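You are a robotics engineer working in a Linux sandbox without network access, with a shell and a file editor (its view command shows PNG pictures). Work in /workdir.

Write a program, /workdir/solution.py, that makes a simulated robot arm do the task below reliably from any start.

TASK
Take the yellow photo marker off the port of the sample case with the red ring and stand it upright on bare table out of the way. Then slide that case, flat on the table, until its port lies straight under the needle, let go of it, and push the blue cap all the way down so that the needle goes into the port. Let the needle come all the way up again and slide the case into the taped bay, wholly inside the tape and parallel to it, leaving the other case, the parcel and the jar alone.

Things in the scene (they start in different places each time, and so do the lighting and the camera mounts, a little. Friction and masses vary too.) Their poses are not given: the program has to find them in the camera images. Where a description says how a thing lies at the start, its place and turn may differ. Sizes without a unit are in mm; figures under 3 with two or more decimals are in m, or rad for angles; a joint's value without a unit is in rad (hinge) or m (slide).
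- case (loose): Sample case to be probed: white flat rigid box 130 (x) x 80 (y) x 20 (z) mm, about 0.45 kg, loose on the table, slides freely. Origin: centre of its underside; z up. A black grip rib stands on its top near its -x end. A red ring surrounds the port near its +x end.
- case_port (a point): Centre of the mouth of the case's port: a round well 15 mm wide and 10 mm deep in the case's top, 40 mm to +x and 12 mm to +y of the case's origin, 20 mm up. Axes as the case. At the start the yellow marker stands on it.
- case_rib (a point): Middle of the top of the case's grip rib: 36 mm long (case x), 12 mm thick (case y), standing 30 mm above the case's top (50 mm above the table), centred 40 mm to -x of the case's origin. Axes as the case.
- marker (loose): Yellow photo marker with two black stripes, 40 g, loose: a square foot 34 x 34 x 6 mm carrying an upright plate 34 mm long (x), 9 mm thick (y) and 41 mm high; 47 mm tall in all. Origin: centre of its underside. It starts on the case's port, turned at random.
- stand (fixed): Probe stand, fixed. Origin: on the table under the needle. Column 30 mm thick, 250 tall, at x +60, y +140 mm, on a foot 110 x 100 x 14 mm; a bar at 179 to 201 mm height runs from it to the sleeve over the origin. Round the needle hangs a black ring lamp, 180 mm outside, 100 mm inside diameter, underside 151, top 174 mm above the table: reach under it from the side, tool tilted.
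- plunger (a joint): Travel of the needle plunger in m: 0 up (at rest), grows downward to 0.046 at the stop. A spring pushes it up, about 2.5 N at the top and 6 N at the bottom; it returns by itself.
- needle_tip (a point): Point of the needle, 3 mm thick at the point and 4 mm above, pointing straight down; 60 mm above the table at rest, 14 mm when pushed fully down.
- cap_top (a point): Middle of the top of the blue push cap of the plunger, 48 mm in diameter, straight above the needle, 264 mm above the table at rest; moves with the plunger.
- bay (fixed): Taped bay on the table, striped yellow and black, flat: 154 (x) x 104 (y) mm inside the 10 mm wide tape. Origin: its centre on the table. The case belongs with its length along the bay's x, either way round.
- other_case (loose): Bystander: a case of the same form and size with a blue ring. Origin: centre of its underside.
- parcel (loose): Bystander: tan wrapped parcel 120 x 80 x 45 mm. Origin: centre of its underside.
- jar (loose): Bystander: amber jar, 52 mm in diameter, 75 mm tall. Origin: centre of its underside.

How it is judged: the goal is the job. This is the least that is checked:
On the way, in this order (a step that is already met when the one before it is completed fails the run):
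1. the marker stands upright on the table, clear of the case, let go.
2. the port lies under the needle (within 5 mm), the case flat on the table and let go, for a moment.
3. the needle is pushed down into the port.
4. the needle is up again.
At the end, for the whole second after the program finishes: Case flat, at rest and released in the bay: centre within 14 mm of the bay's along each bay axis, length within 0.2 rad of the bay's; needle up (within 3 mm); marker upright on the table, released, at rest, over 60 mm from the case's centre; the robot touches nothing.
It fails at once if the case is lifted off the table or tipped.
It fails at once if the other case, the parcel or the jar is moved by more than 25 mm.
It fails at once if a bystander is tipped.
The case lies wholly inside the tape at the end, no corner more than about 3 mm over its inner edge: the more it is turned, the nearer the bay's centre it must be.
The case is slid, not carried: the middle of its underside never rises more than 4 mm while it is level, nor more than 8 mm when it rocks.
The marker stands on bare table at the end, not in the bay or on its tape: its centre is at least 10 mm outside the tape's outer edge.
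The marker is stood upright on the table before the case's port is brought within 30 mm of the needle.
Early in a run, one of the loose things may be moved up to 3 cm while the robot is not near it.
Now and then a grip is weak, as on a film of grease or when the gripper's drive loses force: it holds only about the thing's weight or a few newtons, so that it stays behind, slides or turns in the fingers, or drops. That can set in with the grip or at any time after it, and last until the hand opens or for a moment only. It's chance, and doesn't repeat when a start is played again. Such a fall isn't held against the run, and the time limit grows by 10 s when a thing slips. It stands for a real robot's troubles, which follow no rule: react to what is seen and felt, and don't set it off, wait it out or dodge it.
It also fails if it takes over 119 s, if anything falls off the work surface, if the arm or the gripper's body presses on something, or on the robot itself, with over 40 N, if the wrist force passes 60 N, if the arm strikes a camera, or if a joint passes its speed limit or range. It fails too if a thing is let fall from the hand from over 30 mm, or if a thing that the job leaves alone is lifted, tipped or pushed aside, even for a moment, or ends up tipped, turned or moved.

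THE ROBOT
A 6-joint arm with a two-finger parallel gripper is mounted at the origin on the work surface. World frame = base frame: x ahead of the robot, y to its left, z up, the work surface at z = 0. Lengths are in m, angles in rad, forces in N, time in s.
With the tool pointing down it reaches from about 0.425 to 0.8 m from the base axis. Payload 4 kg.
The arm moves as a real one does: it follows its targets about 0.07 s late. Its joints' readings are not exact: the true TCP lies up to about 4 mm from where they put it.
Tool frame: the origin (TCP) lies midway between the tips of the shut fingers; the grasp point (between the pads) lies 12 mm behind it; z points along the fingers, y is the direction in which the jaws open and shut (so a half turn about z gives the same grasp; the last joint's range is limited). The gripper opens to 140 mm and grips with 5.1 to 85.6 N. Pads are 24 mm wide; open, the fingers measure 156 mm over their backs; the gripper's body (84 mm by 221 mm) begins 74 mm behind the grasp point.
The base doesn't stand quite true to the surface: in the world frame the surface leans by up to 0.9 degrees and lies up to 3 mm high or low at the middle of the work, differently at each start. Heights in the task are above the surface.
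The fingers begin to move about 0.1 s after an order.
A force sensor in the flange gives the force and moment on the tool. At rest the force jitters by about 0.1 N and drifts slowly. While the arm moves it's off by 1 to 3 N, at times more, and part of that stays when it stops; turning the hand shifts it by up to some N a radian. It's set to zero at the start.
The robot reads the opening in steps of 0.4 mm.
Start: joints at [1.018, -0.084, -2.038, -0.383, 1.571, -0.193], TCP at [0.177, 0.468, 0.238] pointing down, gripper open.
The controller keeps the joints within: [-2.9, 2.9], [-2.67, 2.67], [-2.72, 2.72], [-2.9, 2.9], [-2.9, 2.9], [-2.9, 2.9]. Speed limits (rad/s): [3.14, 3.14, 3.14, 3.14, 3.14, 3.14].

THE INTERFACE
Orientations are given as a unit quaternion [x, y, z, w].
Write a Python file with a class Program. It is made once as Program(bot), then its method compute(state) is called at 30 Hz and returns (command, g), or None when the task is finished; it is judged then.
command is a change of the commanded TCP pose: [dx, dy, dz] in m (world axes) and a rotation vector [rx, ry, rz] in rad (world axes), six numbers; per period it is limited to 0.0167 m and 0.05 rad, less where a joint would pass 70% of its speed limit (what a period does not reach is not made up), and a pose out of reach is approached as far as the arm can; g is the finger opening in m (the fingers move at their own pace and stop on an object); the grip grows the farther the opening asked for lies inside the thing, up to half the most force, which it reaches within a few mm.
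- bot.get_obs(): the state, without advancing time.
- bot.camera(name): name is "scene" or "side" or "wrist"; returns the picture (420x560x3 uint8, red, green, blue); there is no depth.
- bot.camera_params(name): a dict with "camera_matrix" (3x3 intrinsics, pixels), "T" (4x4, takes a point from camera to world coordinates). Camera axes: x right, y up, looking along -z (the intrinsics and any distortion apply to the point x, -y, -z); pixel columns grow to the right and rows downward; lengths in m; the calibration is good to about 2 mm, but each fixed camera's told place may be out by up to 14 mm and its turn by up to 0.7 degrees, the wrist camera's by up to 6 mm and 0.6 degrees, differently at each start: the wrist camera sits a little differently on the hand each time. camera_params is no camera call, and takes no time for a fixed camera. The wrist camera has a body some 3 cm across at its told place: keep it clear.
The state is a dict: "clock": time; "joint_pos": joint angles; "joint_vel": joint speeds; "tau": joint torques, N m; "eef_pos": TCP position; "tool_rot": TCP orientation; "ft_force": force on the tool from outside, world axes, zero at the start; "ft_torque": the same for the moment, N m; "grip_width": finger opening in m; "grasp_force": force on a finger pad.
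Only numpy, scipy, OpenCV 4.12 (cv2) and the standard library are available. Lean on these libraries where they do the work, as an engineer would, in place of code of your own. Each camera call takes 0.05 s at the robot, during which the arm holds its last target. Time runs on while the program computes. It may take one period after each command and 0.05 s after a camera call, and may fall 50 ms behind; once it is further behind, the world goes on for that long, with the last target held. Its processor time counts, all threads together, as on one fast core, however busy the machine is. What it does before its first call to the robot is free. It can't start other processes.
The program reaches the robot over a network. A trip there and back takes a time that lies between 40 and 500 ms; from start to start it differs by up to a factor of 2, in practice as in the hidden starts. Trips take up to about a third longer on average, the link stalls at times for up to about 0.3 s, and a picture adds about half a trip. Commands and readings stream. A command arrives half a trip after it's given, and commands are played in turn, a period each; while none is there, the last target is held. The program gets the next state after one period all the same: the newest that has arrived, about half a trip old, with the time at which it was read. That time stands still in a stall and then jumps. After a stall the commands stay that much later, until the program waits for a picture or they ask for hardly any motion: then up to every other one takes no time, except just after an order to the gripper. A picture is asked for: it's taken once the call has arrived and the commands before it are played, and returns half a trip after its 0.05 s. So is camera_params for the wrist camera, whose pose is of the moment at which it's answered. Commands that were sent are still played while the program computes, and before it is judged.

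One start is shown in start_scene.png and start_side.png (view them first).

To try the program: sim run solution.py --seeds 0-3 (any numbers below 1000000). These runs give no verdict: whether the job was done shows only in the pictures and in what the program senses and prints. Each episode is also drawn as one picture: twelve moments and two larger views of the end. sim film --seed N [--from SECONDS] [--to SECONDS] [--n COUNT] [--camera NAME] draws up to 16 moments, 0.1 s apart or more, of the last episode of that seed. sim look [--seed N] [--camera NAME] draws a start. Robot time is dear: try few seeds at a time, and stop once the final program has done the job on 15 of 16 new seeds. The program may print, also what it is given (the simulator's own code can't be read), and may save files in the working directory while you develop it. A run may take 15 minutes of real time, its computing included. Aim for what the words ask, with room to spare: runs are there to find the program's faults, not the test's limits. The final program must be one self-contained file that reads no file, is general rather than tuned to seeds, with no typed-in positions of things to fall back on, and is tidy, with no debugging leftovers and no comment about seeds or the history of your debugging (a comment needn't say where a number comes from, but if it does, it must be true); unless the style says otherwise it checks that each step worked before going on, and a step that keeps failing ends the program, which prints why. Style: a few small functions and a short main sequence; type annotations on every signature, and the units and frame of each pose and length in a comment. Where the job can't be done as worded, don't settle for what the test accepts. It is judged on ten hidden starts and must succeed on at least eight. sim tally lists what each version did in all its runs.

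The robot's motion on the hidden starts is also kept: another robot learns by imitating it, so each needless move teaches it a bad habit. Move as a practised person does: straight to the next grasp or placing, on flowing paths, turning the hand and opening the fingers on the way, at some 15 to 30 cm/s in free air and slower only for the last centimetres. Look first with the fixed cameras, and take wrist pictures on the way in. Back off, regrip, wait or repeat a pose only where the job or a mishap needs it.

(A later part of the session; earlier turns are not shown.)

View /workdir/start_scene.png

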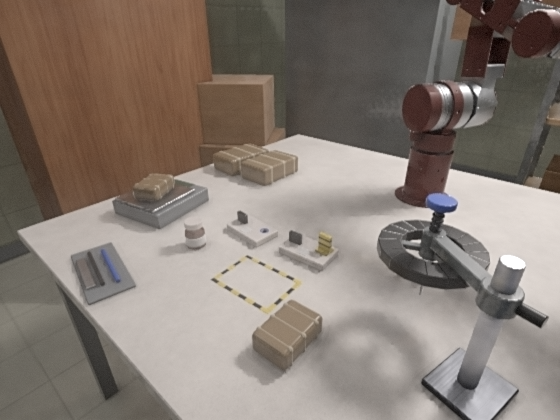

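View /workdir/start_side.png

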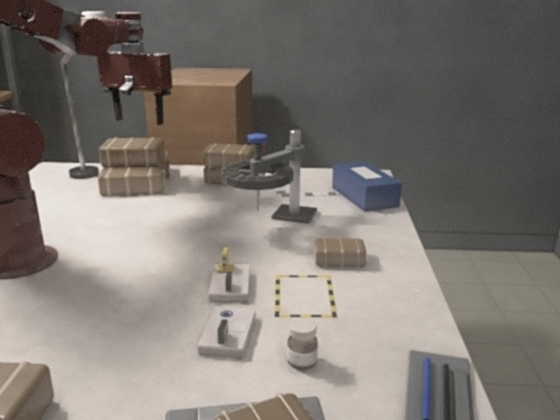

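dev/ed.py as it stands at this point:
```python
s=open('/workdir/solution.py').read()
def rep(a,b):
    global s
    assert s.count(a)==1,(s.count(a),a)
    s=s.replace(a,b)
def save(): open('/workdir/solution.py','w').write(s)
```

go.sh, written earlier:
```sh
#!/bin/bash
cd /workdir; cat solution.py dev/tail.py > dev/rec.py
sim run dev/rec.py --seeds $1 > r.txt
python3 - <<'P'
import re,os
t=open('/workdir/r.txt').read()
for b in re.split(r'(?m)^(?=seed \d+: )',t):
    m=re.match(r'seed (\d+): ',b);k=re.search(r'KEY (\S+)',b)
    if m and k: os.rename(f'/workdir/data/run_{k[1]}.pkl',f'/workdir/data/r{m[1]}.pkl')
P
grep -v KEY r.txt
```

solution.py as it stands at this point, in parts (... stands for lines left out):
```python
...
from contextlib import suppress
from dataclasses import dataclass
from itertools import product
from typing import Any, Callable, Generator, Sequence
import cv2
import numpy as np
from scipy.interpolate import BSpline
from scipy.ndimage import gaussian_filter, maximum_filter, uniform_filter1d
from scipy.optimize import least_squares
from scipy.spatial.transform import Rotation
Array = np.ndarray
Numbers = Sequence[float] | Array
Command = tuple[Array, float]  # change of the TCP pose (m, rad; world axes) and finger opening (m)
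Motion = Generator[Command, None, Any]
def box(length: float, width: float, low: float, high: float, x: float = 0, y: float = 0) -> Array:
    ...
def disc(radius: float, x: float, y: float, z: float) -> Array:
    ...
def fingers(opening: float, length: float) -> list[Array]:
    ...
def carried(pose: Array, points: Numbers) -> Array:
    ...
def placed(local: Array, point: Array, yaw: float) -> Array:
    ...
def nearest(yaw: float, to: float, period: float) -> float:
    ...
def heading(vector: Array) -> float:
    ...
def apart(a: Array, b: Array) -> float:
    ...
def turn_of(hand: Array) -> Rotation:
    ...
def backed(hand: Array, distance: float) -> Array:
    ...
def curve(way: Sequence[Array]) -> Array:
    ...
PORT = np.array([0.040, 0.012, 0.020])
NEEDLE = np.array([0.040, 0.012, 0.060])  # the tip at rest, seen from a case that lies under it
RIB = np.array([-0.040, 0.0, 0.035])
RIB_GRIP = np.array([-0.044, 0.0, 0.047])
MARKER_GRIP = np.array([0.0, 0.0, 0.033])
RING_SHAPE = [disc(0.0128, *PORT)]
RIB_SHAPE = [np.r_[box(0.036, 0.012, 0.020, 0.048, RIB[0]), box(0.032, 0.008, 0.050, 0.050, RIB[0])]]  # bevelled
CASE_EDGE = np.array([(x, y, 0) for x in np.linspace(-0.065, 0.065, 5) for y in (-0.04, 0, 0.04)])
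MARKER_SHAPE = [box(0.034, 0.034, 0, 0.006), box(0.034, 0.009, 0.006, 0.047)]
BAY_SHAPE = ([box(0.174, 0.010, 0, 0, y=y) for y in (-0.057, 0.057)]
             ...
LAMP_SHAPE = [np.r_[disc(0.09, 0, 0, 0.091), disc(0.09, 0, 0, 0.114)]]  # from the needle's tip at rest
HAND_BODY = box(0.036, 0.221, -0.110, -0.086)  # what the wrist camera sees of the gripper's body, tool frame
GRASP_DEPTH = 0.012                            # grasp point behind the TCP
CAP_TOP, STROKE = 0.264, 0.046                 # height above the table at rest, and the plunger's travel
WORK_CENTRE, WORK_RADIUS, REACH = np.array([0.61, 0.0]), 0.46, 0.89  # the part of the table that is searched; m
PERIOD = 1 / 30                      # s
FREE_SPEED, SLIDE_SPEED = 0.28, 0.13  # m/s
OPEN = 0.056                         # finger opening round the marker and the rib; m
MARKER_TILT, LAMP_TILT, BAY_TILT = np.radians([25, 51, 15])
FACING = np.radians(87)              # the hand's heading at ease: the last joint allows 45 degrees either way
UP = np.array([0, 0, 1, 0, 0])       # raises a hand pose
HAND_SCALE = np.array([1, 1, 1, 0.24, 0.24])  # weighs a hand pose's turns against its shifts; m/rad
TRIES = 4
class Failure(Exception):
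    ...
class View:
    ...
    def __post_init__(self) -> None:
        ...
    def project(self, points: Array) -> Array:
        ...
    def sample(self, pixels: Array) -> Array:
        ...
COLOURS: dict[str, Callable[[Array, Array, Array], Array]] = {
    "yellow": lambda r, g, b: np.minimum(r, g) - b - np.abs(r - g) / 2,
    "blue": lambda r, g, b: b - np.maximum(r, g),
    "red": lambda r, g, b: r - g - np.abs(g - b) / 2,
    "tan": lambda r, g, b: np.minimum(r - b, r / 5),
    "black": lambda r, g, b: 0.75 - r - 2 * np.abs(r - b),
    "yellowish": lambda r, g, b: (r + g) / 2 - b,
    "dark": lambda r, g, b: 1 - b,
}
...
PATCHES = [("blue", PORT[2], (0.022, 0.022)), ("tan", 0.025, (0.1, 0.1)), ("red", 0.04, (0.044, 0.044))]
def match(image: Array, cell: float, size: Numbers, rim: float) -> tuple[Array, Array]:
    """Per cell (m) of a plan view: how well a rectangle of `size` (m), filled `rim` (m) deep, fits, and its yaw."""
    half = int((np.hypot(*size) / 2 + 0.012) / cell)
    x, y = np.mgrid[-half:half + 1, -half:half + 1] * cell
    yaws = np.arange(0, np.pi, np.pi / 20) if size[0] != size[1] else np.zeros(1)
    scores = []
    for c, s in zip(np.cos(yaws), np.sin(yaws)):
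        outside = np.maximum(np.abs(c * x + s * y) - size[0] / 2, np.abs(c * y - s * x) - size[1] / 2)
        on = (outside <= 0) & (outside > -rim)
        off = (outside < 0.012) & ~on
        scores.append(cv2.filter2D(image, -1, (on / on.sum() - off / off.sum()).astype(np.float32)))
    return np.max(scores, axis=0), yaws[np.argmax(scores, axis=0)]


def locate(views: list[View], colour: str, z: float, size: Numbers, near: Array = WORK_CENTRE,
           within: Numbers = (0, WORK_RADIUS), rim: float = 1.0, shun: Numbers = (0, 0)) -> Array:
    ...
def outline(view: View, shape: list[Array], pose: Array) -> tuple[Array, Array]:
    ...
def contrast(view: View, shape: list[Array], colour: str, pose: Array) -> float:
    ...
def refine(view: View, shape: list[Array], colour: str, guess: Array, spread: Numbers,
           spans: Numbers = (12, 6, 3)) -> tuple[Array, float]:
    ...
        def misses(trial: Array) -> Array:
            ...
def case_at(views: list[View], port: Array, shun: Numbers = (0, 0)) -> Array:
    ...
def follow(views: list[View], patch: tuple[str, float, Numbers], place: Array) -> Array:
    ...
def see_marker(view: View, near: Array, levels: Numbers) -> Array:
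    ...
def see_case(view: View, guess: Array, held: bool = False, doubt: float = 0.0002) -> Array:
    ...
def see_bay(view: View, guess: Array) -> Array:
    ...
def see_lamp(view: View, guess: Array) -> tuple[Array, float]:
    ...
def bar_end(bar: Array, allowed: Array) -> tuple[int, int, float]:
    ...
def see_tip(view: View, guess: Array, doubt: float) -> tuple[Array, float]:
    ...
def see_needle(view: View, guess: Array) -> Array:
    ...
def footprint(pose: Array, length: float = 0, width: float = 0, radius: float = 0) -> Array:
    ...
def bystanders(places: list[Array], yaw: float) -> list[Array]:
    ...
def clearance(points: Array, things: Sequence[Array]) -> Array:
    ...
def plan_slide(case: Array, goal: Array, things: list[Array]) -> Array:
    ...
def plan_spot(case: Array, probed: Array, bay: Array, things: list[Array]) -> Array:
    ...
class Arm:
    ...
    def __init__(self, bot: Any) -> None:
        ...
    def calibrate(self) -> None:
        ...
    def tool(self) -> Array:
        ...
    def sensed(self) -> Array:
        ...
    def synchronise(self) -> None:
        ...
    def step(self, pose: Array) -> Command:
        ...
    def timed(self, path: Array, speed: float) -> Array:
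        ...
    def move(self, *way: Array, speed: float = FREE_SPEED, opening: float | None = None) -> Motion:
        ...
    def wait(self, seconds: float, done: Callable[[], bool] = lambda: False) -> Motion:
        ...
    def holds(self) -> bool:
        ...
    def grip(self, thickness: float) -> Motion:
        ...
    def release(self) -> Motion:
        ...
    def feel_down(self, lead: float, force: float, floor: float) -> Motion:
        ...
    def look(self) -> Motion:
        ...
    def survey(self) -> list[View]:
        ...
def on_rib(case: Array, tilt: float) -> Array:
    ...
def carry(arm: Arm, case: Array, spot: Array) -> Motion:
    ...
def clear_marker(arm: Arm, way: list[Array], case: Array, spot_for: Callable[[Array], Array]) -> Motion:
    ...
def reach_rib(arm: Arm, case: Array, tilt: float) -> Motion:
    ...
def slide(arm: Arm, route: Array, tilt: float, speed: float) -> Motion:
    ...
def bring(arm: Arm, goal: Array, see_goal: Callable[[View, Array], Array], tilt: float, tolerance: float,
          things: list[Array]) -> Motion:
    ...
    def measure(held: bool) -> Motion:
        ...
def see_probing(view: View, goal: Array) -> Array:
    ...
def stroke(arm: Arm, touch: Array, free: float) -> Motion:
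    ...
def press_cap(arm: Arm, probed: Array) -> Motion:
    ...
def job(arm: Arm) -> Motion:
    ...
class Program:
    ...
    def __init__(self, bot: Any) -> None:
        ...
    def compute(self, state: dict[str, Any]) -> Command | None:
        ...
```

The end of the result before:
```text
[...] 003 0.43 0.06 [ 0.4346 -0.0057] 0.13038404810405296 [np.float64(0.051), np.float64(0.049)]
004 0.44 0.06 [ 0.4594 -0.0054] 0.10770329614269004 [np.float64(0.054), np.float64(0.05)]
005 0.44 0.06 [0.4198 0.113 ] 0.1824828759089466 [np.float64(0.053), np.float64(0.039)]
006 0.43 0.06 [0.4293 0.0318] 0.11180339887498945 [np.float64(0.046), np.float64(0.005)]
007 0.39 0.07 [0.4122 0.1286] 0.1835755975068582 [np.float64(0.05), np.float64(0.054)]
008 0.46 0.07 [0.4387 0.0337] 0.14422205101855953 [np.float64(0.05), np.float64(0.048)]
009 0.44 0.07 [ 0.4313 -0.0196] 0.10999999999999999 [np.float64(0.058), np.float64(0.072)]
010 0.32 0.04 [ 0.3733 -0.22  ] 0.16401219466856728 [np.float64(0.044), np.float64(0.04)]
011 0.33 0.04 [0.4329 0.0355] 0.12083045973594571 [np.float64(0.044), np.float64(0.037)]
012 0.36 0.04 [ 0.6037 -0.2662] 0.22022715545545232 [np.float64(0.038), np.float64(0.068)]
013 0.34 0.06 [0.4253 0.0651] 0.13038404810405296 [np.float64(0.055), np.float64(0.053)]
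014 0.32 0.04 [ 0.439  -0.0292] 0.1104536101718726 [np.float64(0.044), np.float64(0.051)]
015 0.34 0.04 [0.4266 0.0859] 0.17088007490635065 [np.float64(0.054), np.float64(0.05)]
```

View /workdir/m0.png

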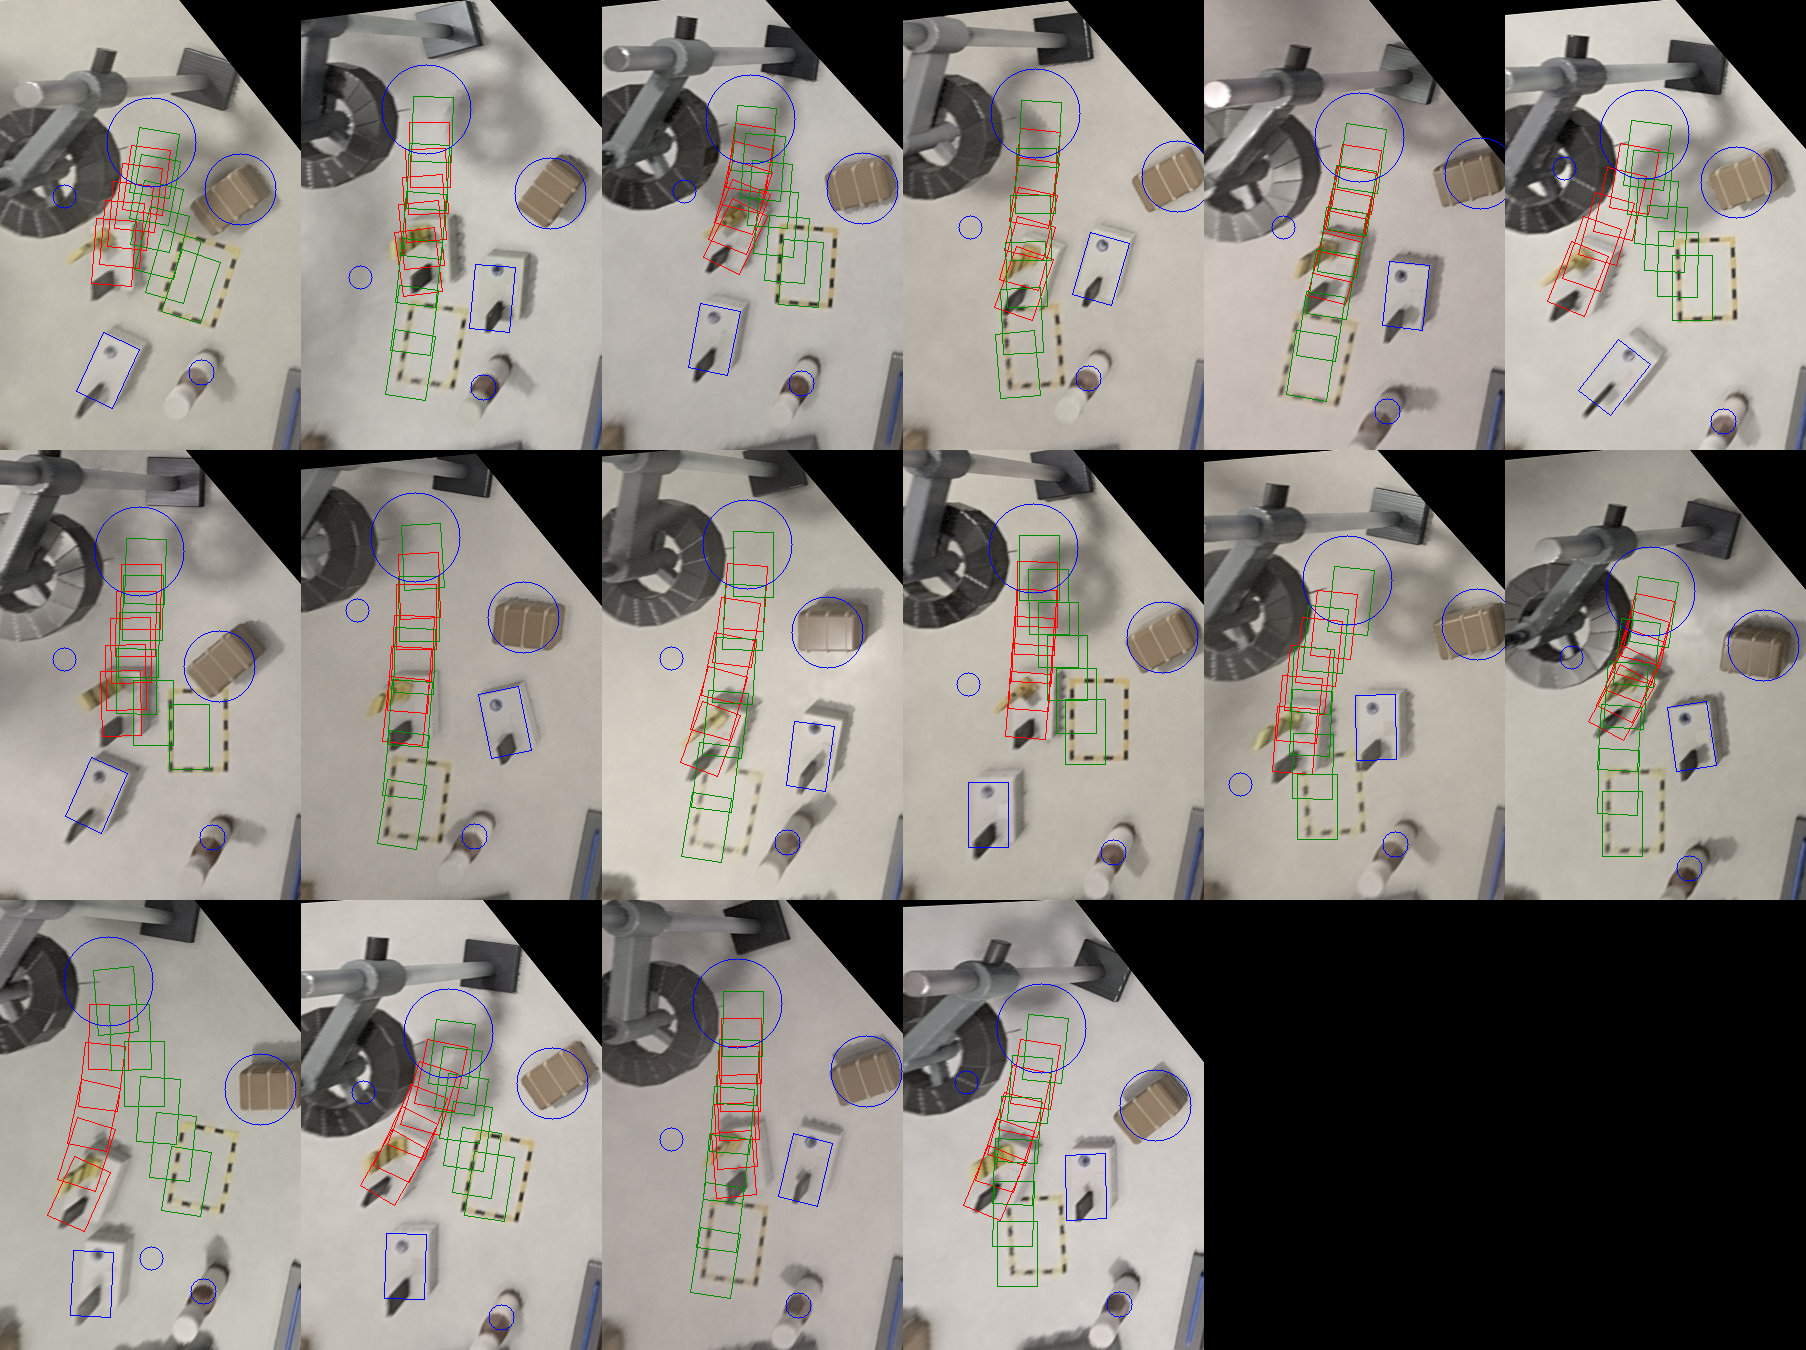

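```bash
cd /workdir/dev; python3 - <<'E'
from ed import *
rep('return np.max(scores, axis=0), yaws','return gaussian_filter(np.max(scores, axis=0), min(*size, rim) / cell / 5), yaws')
save()
E
python3 tv.py; ./go.sh 11-12 | grep -v drawn; ./go.sh 1 | grep -v drawn
```

View /workdir/m0.png

```text
000 0.42 0.06 [0.4287 0.056 ] 0.11401754250991378 [np.float64(0.046), np.float64(0.04)]
001 0.4 0.04 [ 0.4196 -0.0974] 0.11661903789690599 [np.float64(0.055), np.float64(0.052)]
002 0.4 0.04 [0.4642 0.068 ] 0.12083045973594571 [np.float64(0.052), np.float64(0.051)]
003 0.35 0.04 [ 0.4323 -0.0091] 0.12999999999999998 [np.float64(0.052), np.float64(0.048)]
004 0.39 0.04 [ 0.4489 -0.0375] 0.1104536101718726 [np.float64(0.056), np.float64(0.051)]
005 0.35 0.04 [0.4185 0.1077] 0.18248287590894657 [np.float64(0.053), np.float64(0.051)]
006 0.35 0.04 [0.4293 0.0318] 0.11180339887498945 [np.float64(0.045), np.float64(0.039)]
007 0.34 0.05 [0.4148 0.1182] 0.17492855684535902 [np.float64(0.048), np.float64(0.051)]
008 0.46 0.06 [0.4387 0.0337] 0.14422205101855953 [np.float64(0.05), np.float64(0.054)]
009 0.37 0.05 [0.4413 0.0204] 0.10770329614269006 [np.float64(0.051), np.float64(0.071)]
010 0.46 0.05 [0.4133 0.12  ] 0.21840329667841557 [np.float64(0.045), np.float64(0.039)]
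011 0.4 0.05 [0.4335 0.0466] 0.12529964086141668 [np.float64(0.044), np.float64(0.039)]
012 0.4 0.05 [ 0.6037 -0.2662] 0.22022715545545232 [np.float64(0.038), np.float64(0.074)]
013 0.44 0.05 [0.4341 0.077 ] 0.1341640786499874 [np.float64(0.051), np.float64(0.051)]
014 0.43 0.06 [ 0.439  -0.0292] 0.1104536101718726 [np.float64(0.042), np.float64(0.051)]
015 0.44 0.06 [0.4266 0.0859] 0.17088007490635065 [np.float64(0.054), np.float64(0.05)]
seed 11: ran (37.04 s, 0.65 s of it while the program computed)
  peaks (forces smoothed over 0.04 s; joint_speed as a share of its limit): {'wrist_N': 16.27, 'joint_speed': 0.4}
  printed:
    mount (array([-0.0047,  0.0022,  0.0029,  0.0017]), np.float64(0.6285714285714286))
      1.1 bystanders 0.00s [[0.673, -0.124, 1.701], [0.805, 0.053, 0.0], [0.667, -0.392, 0.0]] []
      5.0 see_marker 0.16s [ 0.5446 -0.0033  0.0199  1.0586] [0.86, 0.82, 0.8, 0.6, 0.6, 0.6]
      5.0 plan_spot 0.04s [0.4346 0.0467] []
      9.4 felt True z 32.9
     10.1 see_marker 0.19s [ 0.4366  0.0475 -0.0002  1.5135] [0.84, 0.73, 0.54, 0.52, 0.24, 0.22]
     12.1 see_case 0.12s [ 0.5371 -0.0413 -0.0065  1.0508] [0.95, 0.95]
     15.9 see_case 0.04s [ 0.5915  0.1115 -0.0073  1.3931] [1.0]
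     15.9 see_needle 0.23s [0.5971 0.1743 0.0527] [0.97, 0.95, 0.81]
     17.4 see_case 0.08s [ 0.6042  0.1336 -0.0074  1.4269] [1.0, 0.92]
     17.4 see_needle 0.15s [0.5974 0.1793 0.0526] [0.73, 0.72, 0.62]
     19.7 see_case 0.11s [ 0.6038  0.1383 -0.0079  1.4256] [1.0, 0.91]
     19.7 see_needle 0.24s [0.5968 0.1772 0.0522] [0.74, 0.72, 0.35]
     23.7 felt True z 228.5
     27.0 see_needle 0.20s [0.5963 0.1775 0.0522] [0.71, 0.7, 0.45]
    PRESS 44.6
     27.6 bystanders 0.00s [[0.671, -0.126, 1.701], [0.811, 0.053, 0.0], [0.667, -0.389, 0.0]] []
     32.7 see_case 0.04s [ 0.5325 -0.2758 -0.0108  1.5653] [0.91]
     32.7 see_bay 0.15s [ 0.533  -0.2897 -0.0037  1.5604] [0.84]
     34.0 see_case 0.12s [ 0.534  -0.2895 -0.0108  1.5593] [0.91, 0.8]
     34.0 see_bay 0.15s [ 0.5343 -0.29   -0.0029  1.5616] [1.0]
seed 12: ran (38.55 s, 0.55 s of it while the program computed)
  peaks (forces smoothed over 0.04 s; joint_speed as a share of its limit): {'wrist_N': 17.99, 'joint_speed': 0.37}
  printed:
    mount (array([ 0.0019, -0.0007, -0.0034,  0.0003]), np.float64(0.6527777777777778))
      1.6 bystanders 0.00s [[0.484, -0.317, 1.511], [0.838, 0.083, 0.0], [0.707, -0.332, 0.0]] []
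      5.7 see_marker 0.18s [ 0.4663 -0.0923  0.0199  1.2656] [0.93, 0.91, 0.53, 0.53, 0.39, 0.31]
      5.7 plan_spot 0.06s [ 0.6063 -0.2723] []
      9.6 felt True z 35.3
     10.6 see_marker 0.15s [ 0.6062 -0.2718 -0.      1.5191] [1.0, 0.89, 0.59, 0.28, 0.23, 0.2]
     12.7 see_case 0.12s [ 0.4645 -0.131  -0.0032  1.2031] [0.96, 0.95]
     18.3 see_case 0.04s [ 0.5289  0.2385 -0.0058  1.6465] [1.0]
     18.3 see_needle 0.21s [0.5247 0.2935 0.0542] [0.98, 0.92, 0.78]
     20.0 see_case 0.10s [ 0.5416  0.2561 -0.0059  1.6703] [1.0, 0.94]
     20.0 see_needle 0.20s [0.5248 0.2945 0.0541] [0.79, 0.78, 0.54]
     24.3 felt True z 230.4
     27.8 see_needle 0.21s [0.5236 0.2931 0.0542] [0.86, 0.84, 0.48]
    PRESS 44.8
     28.7 bystanders 0.00s [[0.483, -0.316, 1.511], [0.833, 0.07, 0.0], [0.709, -0.333, 0.0]] []
     33.6 see_case 0.04s [ 0.6678 -0.0948 -0.0069  1.4232] [0.88]
     33.6 see_bay 0.16s [ 0.6781 -0.1097  0.0001  1.3921] [0.7]
     35.2 see_case 0.12s [ 0.6799 -0.1089 -0.0068  1.4017] [0.97, 0.78]
     35.2 see_bay 0.15s [ 0.679  -0.1094  0.0015  1.3943] [0.92]
2 run
seed 1: ran (37.2 s, 0.53 s of it while the program computed)
  peaks (forces smoothed over 0.04 s; joint_speed as a share of its limit): {'wrist_N': 20.27, 'joint_speed': 0.51}
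  printed:
    mount (array([-0.0025, -0.0042,  0.0002, -0.0048]), np.float64(0.5774647887323944))
      1.4 bystanders 0.00s [[0.684, -0.146, 1.498], [0.796, 0.063, 0.0], [0.667, -0.328, 0.0]] []
      5.4 see_marker 0.19s [ 0.5174 -0.0213  0.02    1.6431] [0.91, 0.89, 0.87, 0.46, 0.41, 0.37]
      5.4 plan_spot 0.06s [ 0.4174 -0.1113] []
      9.4 felt True z 34.8
     10.3 see_marker 0.22s [ 0.4186 -0.1131  0.      1.5257] [0.77, 0.67, 0.52, 0.27, 0.18, 0.18]
     12.2 see_case 0.09s [ 0.5319 -0.06   -0.0011  1.6131] [0.95, 0.81]
     16.5 see_case 0.03s [ 0.5605  0.1789 -0.0018  1.5571] [1.0]
     16.5 see_needle 0.19s [0.5421 0.2434 0.0582] [0.92, 0.9, 0.52]
     18.3 see_case 0.13s [ 0.5545  0.2033 -0.0018  1.5642] [1.0, 0.9]
     18.3 see_needle 0.25s [0.5423 0.2429 0.0583] [0.66, 0.66, 0.58]
     22.8 felt True z 233.4
     26.2 see_needle 0.21s [0.5416 0.2427 0.0584] [0.69, 0.64, 0.6]
    PRESS 45.9
     27.1 bystanders 0.00s [[0.685, -0.146, 1.498], [0.798, 0.066, 0.0], [0.667, -0.326, 0.0]] []
     32.6 see_case 0.03s [ 0.5205 -0.2586 -0.0047  1.4191] [0.97]
     32.6 see_bay 0.10s [ 0.5157 -0.2743  0.001   1.3915] [0.79]
     34.1 see_case 0.13s [ 0.5173 -0.2745 -0.0047  1.4026] [1.0, 0.85]
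     34.1 see_bay 0.16s [ 0.5164 -0.2741  0.0012  1.3893] [0.99]
1 run
```

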